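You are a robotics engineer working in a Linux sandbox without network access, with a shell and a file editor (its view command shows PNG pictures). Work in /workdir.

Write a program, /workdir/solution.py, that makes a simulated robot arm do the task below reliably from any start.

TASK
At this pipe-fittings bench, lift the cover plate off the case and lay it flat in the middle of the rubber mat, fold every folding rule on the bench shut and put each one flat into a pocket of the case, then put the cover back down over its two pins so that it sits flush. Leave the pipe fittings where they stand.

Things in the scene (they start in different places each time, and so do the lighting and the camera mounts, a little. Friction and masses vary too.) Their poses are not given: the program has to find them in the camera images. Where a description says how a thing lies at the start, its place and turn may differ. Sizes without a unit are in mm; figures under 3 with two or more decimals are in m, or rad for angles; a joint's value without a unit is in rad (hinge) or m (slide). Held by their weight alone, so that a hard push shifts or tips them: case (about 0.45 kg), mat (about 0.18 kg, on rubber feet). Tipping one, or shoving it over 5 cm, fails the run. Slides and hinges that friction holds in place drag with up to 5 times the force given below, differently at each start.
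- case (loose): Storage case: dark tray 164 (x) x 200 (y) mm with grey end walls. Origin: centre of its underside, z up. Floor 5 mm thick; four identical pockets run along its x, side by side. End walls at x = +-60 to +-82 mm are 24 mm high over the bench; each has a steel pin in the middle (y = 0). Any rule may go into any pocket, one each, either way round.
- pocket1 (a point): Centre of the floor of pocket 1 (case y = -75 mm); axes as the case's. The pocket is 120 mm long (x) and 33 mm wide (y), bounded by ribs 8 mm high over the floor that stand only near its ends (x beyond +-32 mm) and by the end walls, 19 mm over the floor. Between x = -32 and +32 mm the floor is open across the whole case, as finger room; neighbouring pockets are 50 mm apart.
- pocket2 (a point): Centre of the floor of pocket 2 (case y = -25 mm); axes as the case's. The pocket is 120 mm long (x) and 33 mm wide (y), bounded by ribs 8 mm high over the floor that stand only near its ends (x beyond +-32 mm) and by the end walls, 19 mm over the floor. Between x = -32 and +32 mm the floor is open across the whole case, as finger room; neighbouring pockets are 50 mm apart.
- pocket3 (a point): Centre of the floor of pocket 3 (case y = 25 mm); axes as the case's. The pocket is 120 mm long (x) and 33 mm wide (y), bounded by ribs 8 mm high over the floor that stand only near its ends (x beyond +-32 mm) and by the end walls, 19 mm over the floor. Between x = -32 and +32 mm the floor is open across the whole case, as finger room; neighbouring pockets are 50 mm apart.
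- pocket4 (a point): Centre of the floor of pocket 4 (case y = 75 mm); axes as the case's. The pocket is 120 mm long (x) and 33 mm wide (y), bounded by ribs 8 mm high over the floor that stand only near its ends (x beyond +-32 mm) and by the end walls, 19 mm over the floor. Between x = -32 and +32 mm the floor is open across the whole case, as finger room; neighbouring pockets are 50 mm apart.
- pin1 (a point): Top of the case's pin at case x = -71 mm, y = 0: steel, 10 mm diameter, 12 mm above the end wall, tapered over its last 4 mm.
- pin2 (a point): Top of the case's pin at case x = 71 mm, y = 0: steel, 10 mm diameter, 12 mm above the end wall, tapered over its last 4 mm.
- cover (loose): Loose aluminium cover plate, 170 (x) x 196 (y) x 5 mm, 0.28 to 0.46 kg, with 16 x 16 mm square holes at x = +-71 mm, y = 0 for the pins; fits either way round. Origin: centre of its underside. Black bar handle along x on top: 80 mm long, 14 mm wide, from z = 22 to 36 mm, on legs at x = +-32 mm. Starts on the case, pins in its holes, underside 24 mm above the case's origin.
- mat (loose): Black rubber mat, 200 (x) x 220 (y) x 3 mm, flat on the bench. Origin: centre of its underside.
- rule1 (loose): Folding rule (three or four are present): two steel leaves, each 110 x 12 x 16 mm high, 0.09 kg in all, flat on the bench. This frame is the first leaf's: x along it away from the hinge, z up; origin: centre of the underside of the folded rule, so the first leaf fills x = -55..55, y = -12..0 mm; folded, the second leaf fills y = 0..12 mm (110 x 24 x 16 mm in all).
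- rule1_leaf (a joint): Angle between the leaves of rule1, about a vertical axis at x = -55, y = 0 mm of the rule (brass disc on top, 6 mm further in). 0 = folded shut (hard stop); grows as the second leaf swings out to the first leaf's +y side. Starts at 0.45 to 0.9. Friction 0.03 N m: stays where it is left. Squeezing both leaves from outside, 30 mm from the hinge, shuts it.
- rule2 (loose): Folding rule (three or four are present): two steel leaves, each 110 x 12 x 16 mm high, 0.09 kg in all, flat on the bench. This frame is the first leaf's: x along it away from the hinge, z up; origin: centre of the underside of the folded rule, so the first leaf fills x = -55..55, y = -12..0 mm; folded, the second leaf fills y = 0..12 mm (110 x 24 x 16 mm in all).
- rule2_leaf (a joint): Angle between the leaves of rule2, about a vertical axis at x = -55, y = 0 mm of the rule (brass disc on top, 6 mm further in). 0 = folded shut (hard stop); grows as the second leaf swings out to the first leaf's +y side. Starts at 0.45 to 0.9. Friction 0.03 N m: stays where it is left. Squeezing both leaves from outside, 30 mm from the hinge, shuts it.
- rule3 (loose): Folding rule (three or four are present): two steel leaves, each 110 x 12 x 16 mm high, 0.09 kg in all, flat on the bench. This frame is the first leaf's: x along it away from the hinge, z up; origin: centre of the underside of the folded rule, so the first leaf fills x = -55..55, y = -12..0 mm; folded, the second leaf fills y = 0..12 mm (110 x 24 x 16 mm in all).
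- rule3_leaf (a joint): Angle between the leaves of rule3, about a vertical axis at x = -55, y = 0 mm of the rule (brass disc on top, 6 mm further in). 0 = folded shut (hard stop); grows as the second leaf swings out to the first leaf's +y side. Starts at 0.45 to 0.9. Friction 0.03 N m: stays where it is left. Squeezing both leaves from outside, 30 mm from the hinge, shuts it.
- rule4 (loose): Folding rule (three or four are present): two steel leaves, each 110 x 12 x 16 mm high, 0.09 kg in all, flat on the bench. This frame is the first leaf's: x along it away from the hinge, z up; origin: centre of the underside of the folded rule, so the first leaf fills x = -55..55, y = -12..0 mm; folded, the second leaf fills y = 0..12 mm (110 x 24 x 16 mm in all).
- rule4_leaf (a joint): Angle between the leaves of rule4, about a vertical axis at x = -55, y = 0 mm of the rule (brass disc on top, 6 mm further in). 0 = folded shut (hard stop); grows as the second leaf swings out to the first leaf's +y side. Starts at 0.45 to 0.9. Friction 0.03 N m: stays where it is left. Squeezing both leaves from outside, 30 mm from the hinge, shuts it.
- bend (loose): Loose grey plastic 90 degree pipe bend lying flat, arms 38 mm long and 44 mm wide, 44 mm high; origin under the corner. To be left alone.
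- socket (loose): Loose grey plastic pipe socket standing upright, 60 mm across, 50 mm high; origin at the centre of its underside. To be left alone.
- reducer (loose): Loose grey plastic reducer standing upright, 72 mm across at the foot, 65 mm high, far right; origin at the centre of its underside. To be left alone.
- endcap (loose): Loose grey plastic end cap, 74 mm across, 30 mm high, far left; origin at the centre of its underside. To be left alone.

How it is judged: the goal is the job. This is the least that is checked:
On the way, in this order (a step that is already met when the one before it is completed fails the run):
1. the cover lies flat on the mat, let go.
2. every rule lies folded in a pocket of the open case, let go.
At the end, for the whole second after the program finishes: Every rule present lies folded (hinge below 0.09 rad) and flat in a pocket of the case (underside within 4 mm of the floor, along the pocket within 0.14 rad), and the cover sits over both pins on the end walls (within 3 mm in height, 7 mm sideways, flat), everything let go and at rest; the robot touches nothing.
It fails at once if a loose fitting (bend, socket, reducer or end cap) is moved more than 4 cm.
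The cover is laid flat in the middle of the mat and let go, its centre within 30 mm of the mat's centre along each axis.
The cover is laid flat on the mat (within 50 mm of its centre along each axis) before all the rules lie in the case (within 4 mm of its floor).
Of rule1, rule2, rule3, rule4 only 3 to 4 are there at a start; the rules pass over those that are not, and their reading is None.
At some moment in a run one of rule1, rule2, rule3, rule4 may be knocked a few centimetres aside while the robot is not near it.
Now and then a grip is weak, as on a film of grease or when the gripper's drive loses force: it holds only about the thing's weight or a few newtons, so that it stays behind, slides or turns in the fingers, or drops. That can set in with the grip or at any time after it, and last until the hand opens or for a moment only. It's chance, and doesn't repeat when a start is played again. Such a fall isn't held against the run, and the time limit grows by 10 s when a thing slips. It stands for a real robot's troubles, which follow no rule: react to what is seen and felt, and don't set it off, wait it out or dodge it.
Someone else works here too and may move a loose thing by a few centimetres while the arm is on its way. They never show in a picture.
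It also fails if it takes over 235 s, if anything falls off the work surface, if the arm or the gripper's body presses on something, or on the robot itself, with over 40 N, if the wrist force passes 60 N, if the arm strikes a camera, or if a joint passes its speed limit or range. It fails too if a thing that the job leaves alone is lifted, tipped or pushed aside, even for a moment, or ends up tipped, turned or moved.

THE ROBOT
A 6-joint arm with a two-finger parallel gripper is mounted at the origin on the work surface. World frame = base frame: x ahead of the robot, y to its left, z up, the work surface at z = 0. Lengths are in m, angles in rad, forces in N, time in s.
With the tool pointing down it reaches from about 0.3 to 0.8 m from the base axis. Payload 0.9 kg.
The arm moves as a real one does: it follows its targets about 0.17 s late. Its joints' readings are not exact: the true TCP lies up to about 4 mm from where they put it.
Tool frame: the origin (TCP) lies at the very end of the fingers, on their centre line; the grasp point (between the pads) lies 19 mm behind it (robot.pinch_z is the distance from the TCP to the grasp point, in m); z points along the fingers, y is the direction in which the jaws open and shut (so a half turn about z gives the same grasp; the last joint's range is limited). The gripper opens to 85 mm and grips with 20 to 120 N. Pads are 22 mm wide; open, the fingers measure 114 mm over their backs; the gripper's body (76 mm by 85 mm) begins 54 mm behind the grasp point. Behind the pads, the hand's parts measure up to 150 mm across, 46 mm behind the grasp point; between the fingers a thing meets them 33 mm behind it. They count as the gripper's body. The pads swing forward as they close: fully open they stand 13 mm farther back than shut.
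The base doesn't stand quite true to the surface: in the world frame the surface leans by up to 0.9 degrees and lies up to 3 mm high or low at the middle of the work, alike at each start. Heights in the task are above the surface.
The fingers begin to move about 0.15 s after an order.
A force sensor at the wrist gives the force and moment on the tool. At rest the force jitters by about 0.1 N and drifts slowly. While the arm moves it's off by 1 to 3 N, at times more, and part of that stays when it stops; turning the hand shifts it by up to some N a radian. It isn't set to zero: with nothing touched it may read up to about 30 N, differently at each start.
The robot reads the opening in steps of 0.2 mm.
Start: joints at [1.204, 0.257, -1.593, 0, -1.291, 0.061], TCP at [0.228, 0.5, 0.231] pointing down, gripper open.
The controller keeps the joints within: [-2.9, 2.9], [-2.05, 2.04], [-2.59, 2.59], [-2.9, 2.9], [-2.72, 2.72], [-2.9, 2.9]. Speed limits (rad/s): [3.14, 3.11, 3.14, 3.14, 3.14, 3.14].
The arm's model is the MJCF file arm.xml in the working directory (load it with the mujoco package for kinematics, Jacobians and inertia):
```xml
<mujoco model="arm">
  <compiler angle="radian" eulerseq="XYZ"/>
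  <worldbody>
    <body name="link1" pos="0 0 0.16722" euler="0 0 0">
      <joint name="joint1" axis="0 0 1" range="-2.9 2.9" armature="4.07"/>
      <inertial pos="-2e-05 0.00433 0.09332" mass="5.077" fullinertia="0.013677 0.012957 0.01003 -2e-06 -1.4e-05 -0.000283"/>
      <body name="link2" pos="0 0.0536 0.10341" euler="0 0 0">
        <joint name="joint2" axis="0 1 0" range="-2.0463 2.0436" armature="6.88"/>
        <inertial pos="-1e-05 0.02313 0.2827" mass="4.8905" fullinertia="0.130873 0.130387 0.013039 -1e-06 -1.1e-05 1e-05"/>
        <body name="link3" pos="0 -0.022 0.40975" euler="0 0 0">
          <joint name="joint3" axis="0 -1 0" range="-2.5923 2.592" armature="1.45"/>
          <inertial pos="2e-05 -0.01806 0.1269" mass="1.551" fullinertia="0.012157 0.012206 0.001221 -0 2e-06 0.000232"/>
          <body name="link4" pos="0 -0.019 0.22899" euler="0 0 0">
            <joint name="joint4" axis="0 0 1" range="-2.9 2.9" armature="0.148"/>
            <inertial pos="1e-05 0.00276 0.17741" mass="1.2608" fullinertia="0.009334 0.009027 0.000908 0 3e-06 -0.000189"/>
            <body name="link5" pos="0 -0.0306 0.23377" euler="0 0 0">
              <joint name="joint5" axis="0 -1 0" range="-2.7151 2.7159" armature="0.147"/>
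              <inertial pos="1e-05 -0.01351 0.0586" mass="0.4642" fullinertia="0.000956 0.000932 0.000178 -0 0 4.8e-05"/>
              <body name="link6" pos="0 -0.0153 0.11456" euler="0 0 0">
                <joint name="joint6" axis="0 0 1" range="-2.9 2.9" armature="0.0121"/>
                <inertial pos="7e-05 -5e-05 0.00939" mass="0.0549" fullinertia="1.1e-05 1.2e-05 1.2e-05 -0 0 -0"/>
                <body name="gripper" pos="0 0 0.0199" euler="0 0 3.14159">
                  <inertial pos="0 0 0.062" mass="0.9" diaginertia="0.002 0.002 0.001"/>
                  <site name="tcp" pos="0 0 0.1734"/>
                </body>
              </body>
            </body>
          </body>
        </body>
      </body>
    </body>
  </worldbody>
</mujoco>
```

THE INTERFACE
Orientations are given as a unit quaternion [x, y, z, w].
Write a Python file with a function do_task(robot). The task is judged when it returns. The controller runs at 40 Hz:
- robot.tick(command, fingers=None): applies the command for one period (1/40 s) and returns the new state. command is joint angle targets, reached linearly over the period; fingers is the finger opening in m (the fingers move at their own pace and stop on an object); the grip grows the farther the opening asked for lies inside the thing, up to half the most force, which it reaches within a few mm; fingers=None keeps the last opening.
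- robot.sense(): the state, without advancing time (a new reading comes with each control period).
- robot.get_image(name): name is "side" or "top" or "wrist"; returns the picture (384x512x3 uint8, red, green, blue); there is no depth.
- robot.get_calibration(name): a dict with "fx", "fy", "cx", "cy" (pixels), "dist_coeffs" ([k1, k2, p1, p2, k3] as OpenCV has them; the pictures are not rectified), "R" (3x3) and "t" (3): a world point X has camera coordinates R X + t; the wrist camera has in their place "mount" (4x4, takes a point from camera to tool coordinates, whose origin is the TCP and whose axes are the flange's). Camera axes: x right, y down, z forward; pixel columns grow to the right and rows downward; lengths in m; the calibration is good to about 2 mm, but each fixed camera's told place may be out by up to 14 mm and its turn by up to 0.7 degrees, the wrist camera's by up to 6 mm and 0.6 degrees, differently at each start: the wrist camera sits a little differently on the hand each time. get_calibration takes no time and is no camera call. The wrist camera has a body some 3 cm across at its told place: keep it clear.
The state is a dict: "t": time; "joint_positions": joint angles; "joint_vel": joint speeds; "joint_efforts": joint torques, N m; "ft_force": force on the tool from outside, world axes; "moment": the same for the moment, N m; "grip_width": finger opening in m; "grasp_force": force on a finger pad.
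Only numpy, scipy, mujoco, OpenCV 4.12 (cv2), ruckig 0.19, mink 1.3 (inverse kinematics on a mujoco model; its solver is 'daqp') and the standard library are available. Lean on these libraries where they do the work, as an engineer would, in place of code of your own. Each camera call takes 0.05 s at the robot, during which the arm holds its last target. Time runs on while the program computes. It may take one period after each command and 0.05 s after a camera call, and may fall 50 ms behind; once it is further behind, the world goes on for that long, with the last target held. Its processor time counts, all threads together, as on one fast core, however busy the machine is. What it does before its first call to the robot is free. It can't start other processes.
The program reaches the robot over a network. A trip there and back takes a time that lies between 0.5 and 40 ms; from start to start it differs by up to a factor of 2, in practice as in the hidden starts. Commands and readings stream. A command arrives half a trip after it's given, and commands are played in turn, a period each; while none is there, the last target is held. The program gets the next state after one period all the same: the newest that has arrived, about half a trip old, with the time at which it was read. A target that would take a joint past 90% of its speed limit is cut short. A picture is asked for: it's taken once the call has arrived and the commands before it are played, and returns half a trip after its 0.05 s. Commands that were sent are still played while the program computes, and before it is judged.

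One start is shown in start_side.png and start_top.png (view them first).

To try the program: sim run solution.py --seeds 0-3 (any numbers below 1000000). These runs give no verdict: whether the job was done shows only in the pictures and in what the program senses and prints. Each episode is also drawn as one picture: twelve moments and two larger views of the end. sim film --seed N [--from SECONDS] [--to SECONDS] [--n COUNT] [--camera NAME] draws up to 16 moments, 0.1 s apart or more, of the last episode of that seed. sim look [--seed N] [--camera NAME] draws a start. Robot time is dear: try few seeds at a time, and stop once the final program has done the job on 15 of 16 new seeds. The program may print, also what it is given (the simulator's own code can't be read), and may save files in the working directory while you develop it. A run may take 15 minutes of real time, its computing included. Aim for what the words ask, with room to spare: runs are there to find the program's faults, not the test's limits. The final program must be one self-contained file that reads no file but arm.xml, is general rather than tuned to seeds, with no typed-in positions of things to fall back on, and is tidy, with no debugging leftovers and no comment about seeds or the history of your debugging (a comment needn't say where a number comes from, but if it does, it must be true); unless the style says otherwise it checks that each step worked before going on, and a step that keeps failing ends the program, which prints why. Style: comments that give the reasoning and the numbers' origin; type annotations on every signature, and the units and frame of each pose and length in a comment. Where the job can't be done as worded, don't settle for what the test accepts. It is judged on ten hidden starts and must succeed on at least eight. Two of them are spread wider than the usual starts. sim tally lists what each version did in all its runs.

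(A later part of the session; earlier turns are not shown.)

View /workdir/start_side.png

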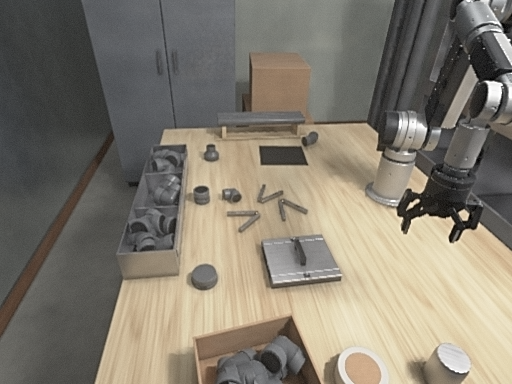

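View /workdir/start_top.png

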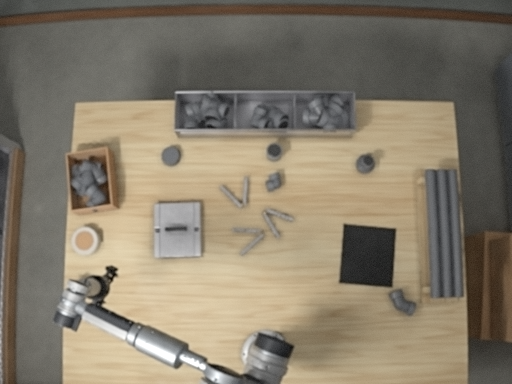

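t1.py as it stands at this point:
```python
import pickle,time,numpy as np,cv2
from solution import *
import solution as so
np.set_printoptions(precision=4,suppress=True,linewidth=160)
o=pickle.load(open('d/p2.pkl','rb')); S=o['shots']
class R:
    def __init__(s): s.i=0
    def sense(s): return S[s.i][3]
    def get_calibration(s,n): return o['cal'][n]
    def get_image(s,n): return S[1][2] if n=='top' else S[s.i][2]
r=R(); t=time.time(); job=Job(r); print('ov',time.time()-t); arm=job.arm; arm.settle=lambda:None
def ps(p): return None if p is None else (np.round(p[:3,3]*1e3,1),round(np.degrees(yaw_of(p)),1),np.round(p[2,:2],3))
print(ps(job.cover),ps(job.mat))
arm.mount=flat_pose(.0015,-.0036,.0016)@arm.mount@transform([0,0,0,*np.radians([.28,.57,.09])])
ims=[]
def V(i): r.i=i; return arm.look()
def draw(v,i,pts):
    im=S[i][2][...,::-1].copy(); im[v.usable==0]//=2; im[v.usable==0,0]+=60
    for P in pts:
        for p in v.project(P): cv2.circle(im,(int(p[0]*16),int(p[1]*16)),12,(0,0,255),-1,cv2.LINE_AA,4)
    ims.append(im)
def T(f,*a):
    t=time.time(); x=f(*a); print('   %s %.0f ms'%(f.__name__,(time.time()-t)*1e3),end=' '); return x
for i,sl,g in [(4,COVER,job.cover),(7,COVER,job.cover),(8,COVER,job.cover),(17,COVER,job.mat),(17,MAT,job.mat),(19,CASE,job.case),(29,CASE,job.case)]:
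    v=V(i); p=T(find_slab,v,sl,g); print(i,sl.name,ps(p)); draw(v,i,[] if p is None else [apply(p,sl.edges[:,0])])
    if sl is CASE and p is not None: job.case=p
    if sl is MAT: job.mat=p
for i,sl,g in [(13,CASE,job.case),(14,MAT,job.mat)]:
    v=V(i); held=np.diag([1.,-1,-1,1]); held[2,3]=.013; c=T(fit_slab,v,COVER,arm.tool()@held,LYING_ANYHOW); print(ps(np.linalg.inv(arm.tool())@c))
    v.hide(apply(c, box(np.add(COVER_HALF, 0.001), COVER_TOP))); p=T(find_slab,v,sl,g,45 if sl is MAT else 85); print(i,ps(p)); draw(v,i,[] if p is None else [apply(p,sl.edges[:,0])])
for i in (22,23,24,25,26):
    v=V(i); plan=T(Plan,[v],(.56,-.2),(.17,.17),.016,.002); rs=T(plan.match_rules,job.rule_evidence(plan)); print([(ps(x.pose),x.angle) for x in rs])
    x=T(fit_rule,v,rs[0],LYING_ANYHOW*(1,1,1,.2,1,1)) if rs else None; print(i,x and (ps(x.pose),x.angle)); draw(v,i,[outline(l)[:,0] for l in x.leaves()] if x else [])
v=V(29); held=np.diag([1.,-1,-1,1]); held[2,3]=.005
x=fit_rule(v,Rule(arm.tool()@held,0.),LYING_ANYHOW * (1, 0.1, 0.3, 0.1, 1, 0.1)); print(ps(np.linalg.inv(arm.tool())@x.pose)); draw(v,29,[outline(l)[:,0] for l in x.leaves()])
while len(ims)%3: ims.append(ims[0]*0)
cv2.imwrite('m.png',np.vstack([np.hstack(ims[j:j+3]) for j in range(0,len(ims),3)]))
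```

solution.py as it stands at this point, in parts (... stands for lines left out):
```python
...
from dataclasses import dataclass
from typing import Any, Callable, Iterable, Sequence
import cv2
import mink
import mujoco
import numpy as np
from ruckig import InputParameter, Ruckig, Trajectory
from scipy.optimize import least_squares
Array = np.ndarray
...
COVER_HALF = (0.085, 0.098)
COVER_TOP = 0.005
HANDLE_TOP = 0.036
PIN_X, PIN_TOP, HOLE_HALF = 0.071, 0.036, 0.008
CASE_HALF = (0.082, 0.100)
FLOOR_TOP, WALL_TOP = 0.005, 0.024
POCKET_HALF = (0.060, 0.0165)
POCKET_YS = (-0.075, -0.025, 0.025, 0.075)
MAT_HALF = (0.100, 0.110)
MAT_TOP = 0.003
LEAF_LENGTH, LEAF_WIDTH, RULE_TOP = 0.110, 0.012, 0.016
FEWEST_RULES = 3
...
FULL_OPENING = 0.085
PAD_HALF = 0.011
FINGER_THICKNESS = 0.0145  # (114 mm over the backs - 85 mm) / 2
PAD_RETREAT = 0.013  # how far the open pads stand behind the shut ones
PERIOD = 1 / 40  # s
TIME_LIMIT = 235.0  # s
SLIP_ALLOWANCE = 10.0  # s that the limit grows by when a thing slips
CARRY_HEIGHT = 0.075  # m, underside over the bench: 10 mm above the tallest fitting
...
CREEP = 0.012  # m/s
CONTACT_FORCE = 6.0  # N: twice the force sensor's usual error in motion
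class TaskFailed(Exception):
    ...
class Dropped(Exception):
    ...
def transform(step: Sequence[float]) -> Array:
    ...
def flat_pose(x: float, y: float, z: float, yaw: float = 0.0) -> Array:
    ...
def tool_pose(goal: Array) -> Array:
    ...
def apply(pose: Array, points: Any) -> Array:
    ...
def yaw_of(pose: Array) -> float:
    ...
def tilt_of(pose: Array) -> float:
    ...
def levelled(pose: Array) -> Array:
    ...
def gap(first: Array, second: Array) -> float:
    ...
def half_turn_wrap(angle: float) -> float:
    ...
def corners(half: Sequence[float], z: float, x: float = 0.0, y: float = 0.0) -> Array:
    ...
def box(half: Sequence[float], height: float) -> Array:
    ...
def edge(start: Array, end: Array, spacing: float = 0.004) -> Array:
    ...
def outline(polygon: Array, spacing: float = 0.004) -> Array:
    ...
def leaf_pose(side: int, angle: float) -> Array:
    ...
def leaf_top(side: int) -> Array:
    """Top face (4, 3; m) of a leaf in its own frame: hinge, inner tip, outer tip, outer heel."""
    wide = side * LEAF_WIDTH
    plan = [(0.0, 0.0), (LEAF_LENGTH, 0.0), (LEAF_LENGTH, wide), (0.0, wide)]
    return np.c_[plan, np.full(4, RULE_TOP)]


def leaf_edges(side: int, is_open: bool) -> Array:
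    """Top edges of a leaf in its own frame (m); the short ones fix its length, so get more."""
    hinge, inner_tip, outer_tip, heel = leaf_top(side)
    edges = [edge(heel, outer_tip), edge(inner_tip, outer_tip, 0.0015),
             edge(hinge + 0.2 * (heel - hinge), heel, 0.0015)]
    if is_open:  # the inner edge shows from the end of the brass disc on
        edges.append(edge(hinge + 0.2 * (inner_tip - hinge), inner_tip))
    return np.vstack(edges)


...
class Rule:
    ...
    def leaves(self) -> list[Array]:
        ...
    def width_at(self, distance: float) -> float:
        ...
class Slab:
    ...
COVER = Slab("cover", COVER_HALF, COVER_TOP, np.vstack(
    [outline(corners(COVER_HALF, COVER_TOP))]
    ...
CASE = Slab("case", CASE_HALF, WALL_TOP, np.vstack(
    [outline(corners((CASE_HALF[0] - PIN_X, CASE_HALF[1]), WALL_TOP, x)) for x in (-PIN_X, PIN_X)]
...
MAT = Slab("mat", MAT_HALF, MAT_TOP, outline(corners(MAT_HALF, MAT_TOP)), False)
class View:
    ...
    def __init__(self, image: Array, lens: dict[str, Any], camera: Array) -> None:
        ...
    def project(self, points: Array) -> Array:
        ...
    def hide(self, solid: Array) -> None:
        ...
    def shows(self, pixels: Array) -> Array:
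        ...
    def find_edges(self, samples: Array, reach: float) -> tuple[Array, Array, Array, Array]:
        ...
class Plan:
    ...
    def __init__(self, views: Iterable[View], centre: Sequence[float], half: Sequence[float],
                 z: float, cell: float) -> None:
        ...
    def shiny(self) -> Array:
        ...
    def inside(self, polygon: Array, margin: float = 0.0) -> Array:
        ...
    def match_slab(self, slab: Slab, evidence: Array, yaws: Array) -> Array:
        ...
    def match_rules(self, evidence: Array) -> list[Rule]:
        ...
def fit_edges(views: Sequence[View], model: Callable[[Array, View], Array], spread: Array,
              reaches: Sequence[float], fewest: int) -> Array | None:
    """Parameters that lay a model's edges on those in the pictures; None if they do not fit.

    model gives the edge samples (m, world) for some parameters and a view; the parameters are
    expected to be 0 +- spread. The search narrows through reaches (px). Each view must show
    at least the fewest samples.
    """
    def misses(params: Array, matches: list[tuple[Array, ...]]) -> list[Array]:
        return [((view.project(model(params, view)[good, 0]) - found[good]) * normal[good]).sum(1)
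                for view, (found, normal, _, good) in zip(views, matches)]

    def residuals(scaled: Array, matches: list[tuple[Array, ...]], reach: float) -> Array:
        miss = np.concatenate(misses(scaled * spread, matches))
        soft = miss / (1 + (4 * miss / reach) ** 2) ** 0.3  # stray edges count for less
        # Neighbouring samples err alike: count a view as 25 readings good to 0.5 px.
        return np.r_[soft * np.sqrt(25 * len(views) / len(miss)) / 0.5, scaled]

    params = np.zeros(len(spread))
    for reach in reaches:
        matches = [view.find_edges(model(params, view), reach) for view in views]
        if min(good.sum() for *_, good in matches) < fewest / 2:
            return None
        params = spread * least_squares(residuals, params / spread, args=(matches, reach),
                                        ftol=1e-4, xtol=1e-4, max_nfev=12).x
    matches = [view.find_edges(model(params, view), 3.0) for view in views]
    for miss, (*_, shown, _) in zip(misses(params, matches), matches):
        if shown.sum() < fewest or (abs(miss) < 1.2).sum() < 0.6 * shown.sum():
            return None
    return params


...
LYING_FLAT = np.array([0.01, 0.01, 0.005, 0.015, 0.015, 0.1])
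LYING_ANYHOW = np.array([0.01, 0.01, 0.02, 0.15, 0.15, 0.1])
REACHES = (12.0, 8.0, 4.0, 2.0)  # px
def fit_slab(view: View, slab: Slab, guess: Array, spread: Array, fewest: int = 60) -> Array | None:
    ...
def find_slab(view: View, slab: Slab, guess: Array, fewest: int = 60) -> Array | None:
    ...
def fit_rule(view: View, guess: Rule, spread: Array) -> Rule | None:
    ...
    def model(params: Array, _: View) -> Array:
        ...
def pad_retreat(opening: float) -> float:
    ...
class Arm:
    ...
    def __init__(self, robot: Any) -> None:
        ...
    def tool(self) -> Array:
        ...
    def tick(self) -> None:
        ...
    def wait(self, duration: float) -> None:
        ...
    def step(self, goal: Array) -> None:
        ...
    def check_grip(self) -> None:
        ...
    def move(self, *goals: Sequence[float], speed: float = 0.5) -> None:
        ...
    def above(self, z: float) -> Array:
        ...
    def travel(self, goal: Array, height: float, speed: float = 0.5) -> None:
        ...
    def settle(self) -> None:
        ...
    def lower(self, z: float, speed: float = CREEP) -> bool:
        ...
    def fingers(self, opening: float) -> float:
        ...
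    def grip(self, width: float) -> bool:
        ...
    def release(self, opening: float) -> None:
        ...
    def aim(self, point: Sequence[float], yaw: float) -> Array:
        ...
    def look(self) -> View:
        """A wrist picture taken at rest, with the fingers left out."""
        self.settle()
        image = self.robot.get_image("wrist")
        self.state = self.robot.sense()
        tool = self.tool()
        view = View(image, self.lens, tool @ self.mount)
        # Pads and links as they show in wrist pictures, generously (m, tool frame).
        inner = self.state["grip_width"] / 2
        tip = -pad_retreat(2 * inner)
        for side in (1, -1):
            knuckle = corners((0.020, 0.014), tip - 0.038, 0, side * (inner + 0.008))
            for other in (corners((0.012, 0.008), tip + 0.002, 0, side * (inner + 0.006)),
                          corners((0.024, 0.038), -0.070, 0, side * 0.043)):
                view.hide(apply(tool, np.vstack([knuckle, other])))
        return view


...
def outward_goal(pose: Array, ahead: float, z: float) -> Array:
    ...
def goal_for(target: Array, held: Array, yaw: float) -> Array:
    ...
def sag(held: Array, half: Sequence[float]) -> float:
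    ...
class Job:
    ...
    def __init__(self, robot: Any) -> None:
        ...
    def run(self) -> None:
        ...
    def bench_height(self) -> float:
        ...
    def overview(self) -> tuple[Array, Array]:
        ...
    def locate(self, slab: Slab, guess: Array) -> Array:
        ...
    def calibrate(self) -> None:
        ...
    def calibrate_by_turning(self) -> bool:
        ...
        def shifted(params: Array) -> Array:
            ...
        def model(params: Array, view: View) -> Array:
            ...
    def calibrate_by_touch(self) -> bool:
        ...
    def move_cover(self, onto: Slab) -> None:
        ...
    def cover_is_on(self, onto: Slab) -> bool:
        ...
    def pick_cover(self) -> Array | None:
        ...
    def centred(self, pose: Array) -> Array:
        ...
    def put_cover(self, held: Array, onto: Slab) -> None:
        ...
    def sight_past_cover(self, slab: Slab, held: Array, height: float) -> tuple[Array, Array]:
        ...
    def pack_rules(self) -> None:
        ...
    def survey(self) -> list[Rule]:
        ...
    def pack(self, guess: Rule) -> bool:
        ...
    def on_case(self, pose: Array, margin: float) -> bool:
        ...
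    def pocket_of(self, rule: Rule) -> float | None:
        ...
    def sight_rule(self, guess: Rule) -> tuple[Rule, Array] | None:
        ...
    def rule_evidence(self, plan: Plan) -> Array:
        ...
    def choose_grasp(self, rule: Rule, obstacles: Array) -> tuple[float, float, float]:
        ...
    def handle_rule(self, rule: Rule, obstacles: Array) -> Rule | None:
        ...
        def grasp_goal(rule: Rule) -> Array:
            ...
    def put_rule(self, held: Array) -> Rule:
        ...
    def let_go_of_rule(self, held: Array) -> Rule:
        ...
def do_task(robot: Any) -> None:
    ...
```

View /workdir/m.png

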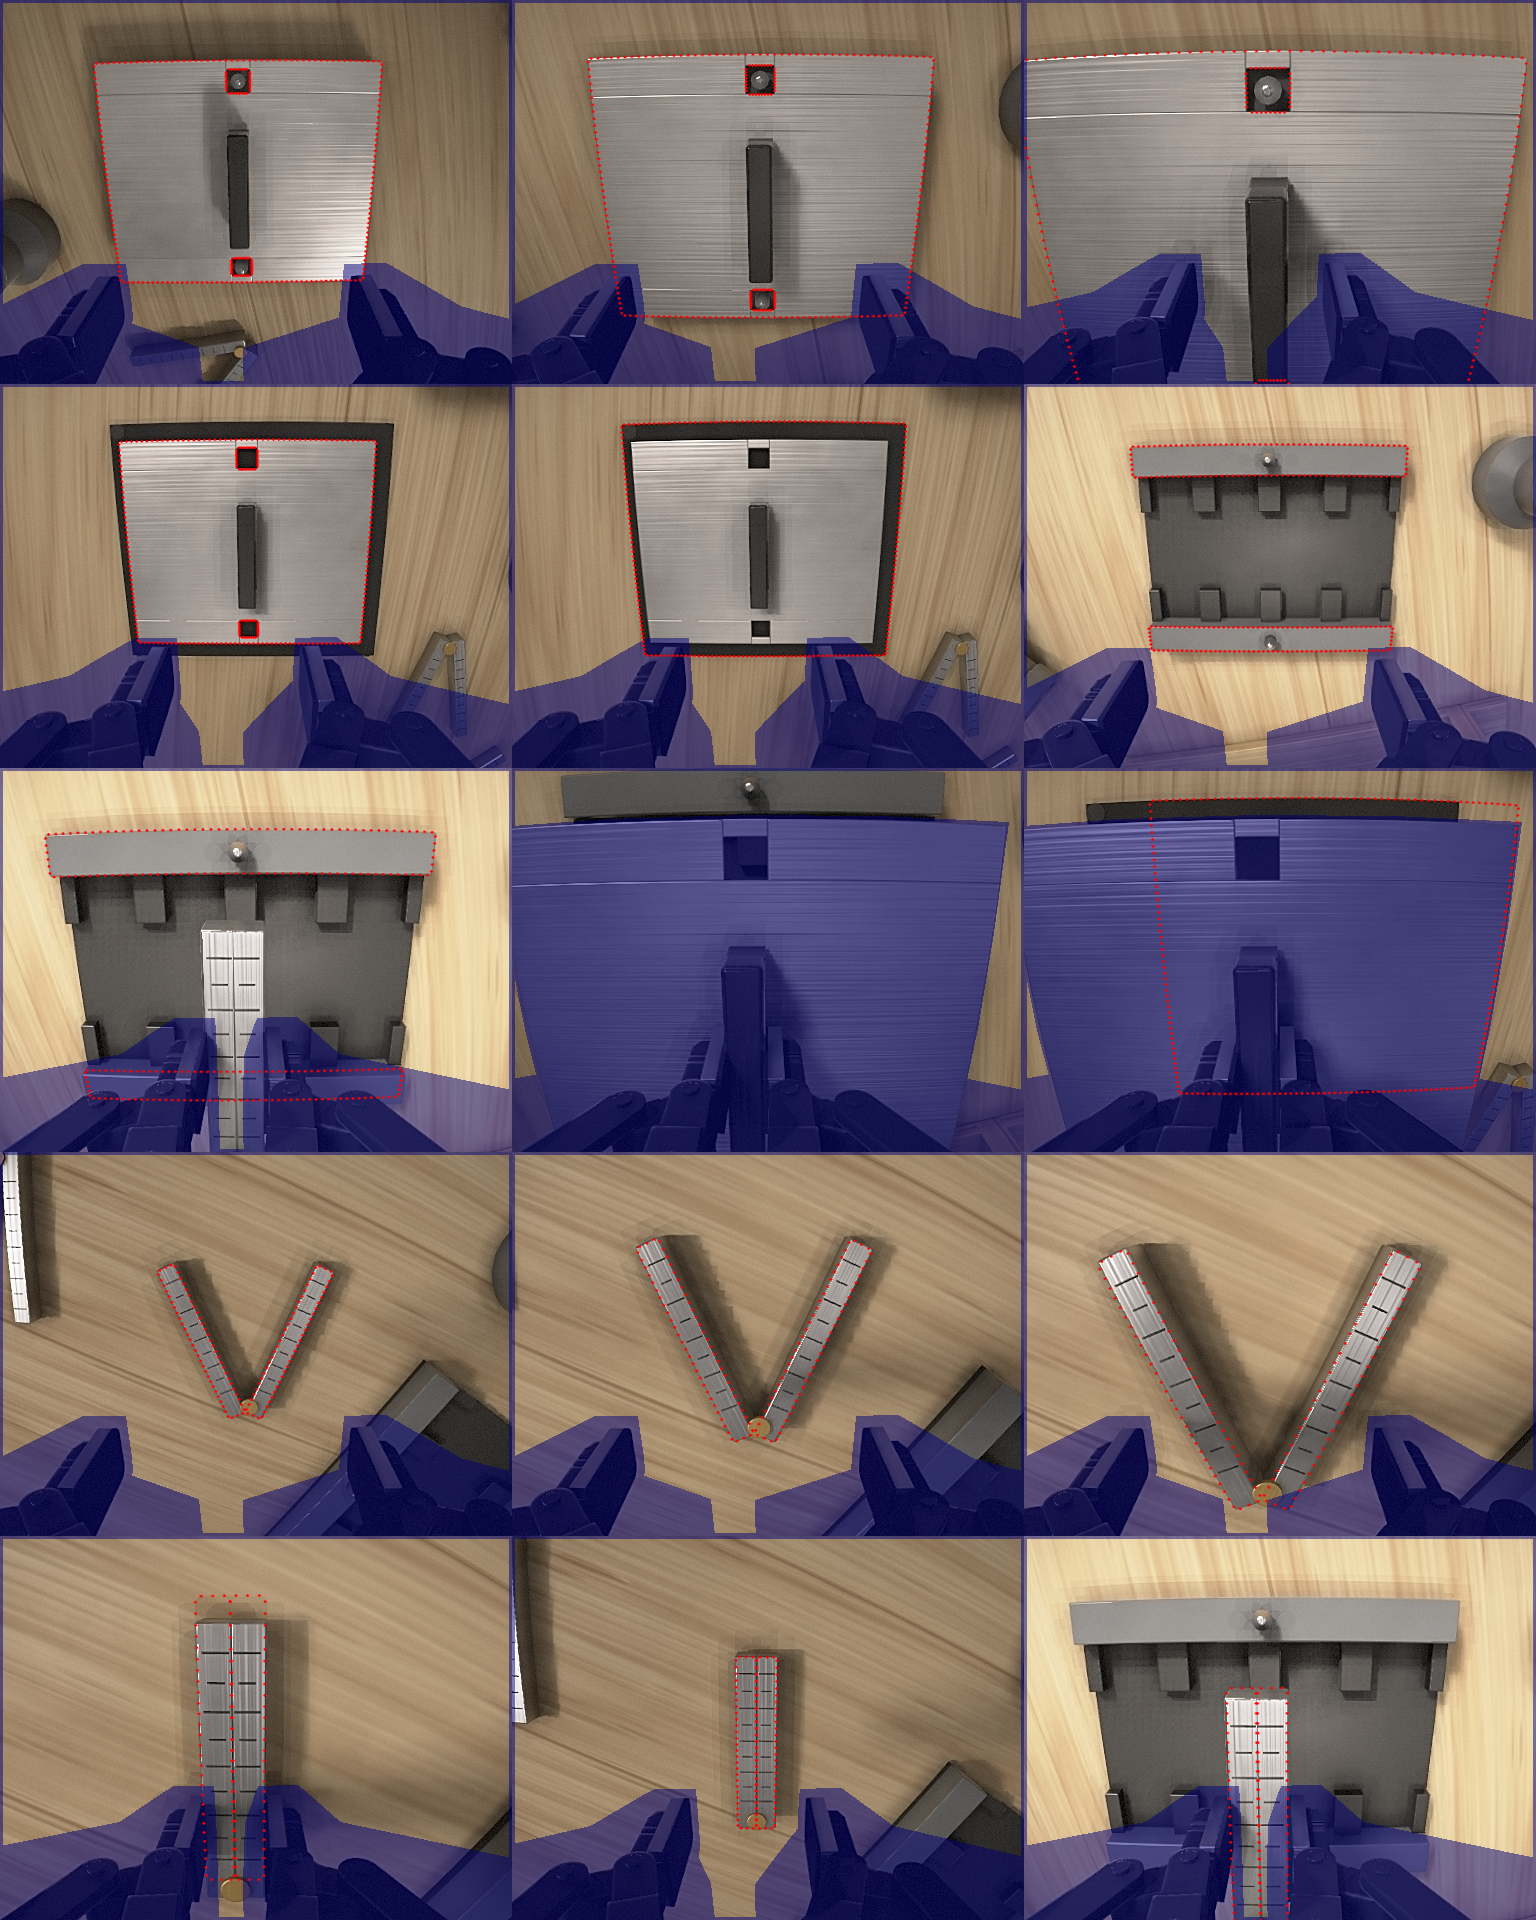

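```bash
cd /workdir; sed -n '1,/^def T/p' t1.py | head -n -1 > th.py; cat > t2.py <<'EOF'
exec(open('th.py').read())
rows=[]
for i,c,yaw in [(22,(.559,-.2),24),(23,(.559,-.2),24),(26,(.555,-.2),24),(25,(.555,-.2),24)]:
    v=V(i); P=flat_pose(*c,.003+.016,np.radians(yaw)); x,y=np.mgrid[.07:-.07:-.0002,.065:-.065:-.0002]
    px=v.project(apply(P,np.stack([x,y,0*x],-1))).astype(np.float32); im=cv2.remap(S[i][2][...,::-1].copy(),px,None,cv2.INTER_CUBIC)
    for k in range(0,700,50): im[k,:20]=255; im[:20,k%650]=255
    rows.append(im)
cv2.imwrite('m.png',np.vstack([np.hstack(rows[:2]),np.hstack(rows[2:])]))
EOF
python t2.py
```

View /workdir/m.png

```text
ov 0.16586685180664062
(array([ 484., -384.,   24.]), np.float64(80.0), array([0., 0.])) (array([444., 384.,   0.]), np.float64(100.0), array([0., 0.]))
```

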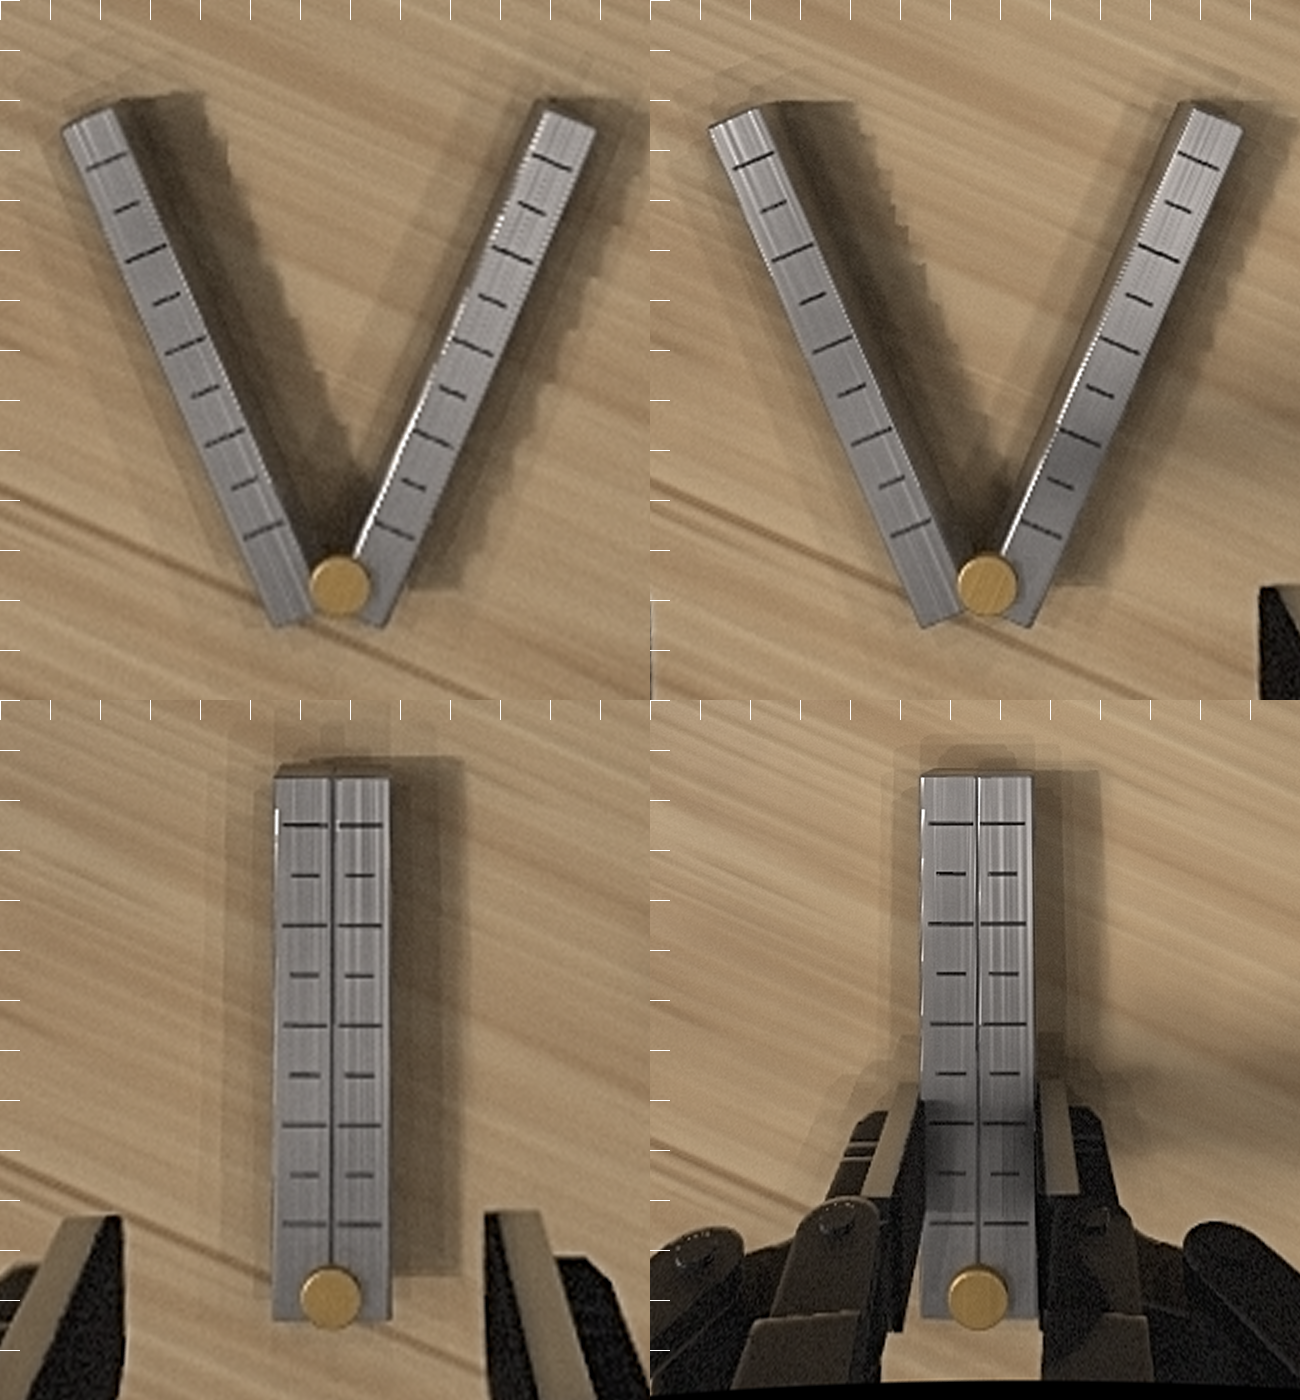

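```bash
cd /workdir; python - <<'EOF'
s=open('solution.py').read()
def rep(a,b):
    global s
    assert s.count(a)==1,a
    s=s.replace(a,b)
rep('''    wide = side * LEAF_WIDTH
    plan = [(0.0, 0.0), (LEAF_LENGTH, 0.0), (LEAF_LENGTH, wide), (0.0, wide)]
    return np.c_[plan, np.full(4, RULE_TOP)]
''','''    bevel = 0.0005  # m all round, as measured in wrist pictures
    half = (LEAF_LENGTH / 2 - bevel, side * (LEAF_WIDTH / 2 - bevel))
    return corners(half, RULE_TOP, LEAF_LENGTH / 2, side * LEAF_WIDTH / 2)
''')
rep("hinge + 0.2 * (heel - hinge), heel, 0.0015","hinge + 0.2 * (heel - hinge), heel, 0.001")
rep('''    for miss, (*_, shown, _) in zip(misses(params, matches), matches):
        if shown.sum() < fewest or (abs(miss) < 1.2).sum() < 0.6 * shown.sum():
            return None
''','''    for miss, (_, normal, shown, good) in zip(misses(params, matches), matches):
        if shown.sum() < fewest:
            return None
        # Long edges alone would fit anywhere along their length: those across must agree too.
        lengthwise = abs(normal @ np.linalg.svd(normal[shown], full_matrices=False)[2][0]) > 0.7
        for group in (lengthwise, ~lengthwise):
            if (abs(miss[group[good]]) < 1.3).sum() < max(3, 0.5 * (shown & group).sum()):
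                return None
''')
rep('''            knuckle = corners((0.020, 0.014), tip - 0.038, 0, side * (inner + 0.008))
            for other in (corners((0.012, 0.008), tip + 0.002, 0, side * (inner + 0.006)),
                          corners((0.024, 0.038), -0.070, 0, side * 0.043)):
''','''            knuckle = corners((0.015, 0.011), tip - 0.038, 0, side * (inner + 0.010))
            for other in (corners((0.011, 0.007), tip, 0, side * (inner + 0.006)),
                          corners((0.020, 0.025), -0.066, 0, side * (inner / 2 + 0.030))):
''')
open('solution.py','w').write(s)
t=open('t1.py').read()
t=t.replace("held[2,3]=.005","held[2,3]=.005; held[0,3]=-.002")
t=t.replace("p=T(find_slab,v,sl,g,45","pl=Plan([v],g[:2,3],(.22,.22),sl.top,.003); cv2.imwrite(f'pl{i}.png',cv2.resize(128+127*(2*pl.grey-1)*pl.seen,None,fx=4,fy=4,interpolation=0)); p=T(find_slab,v,sl,g,45")
open('t1.py','w').write(t)
EOF
python t1.py | sed 's/np.float64//g;s/array//g'; python -c "
import cv2,numpy as np
cv2.imwrite('m1.png',np.hstack([cv2.imread('pl13.png'),cv2.imread('pl14.png')]))"
```

View /workdir/m1.png

View /workdir/m.png

```text
ov 0.14840054512023926
(([ 484., -384.,   24.]), (80.0), ([0., 0.])) (([444., 384.,   0.]), (100.0), ([0., 0.]))
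   find_slab 100 ms 4 cover (([ 482.2, -384.4,   27.2]), (79.5), ([-0.014, -0.008]))
   find_slab 98 ms 7 cover (([ 482.4, -384.3,   27.2]), (79.4), ([-0.008, -0.009]))
   find_slab 98 ms 8 cover (([ 482.2, -384.1,   27.9]), (79.4), ([-0.012, -0.009]))
   find_slab 98 ms 17 cover (([432.6, 382.6,   2.2]), (95.8), ([-0.005, -0.013]))
   find_slab 46 ms 17 mat (([436.1, 381.4,  -2.6]), (95.8), ([-0.004, -0.01 ]))
   find_slab 45 ms 19 case (([ 478.3, -383.7,    2.5]), (79.3), ([-0.006, -0.006]))
   find_slab 52 ms 29 case (([ 478.5, -383.3,    3. ]), (79.5), ([-0.013, -0.01 ]))
   fit_slab 21 ms (([ 2. , -0.1, 12.7]), (-0.2), ([0.008, 0.003]))
   find_slab 31 ms 13 None
   fit_slab 18 ms (([ 1.9, -0. , 12.6]), (-0.3), ([-0.   ,  0.004]))
   find_slab 45 ms 14 None
   Plan 1 ms    match_rules 83 ms [((([ 562.2, -199.6,    0. ]), (24.0), ([0., 0.])), (0.8377580409572782))]
   fit_rule 19 ms 22 ((([ 562. , -199.5,    3.2]), (23.9), ([ 0.003, -0.007])), (0.8022036080500842))
   Plan 1 ms    match_rules 26 ms [((([ 562.2, -199.6,    0. ]), (24.0), ([0., 0.])), (0.8377580409572782))]
   fit_rule 19 ms 23 ((([ 561.6, -198.9,    2.1]), (24.0), ([-0.016, -0.004])), (0.8133487393681769))
   Plan 1 ms    match_rules 27 ms [((([ 560.2, -199.6,    0. ]), (24.0), ([0., 0.])), (0.8377580409572782))]
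   fit_rule 21 ms 24 ((([ 561.4, -198.6,    1.2]), (24.0), ([-0.031,  0.   ])), (0.8287491988165677))
   Plan 1 ms    match_rules 21 ms [((([ 554.2, -201.6,    0. ]), (24.0), ([0., 0.])), (0.0))]
   fit_rule 17 ms 25 ((([ 554.3, -200.6,   -0.2]), (24.3), ([-0.043, -0.006])), (-0.0007325935059131221))
   Plan 1 ms    match_rules 21 ms [((([ 554.2, -201.6,    0. ]), (24.0), ([0., 0.])), (0.0))]
   fit_rule 17 ms 26 ((([ 555.5, -201.2,    3. ]), (23.8), ([ 0.003, -0.011])), (-0.0007449171960300273))
(([-9.2, -0.8, 12.9]), (0.1), ([0.116, 0.005]))
[ WARN:0@0.974] global loadsave.cpp:1063 imwrite_ Unsupported depth image for selected encoder is fallbacked to CV_8U.
```

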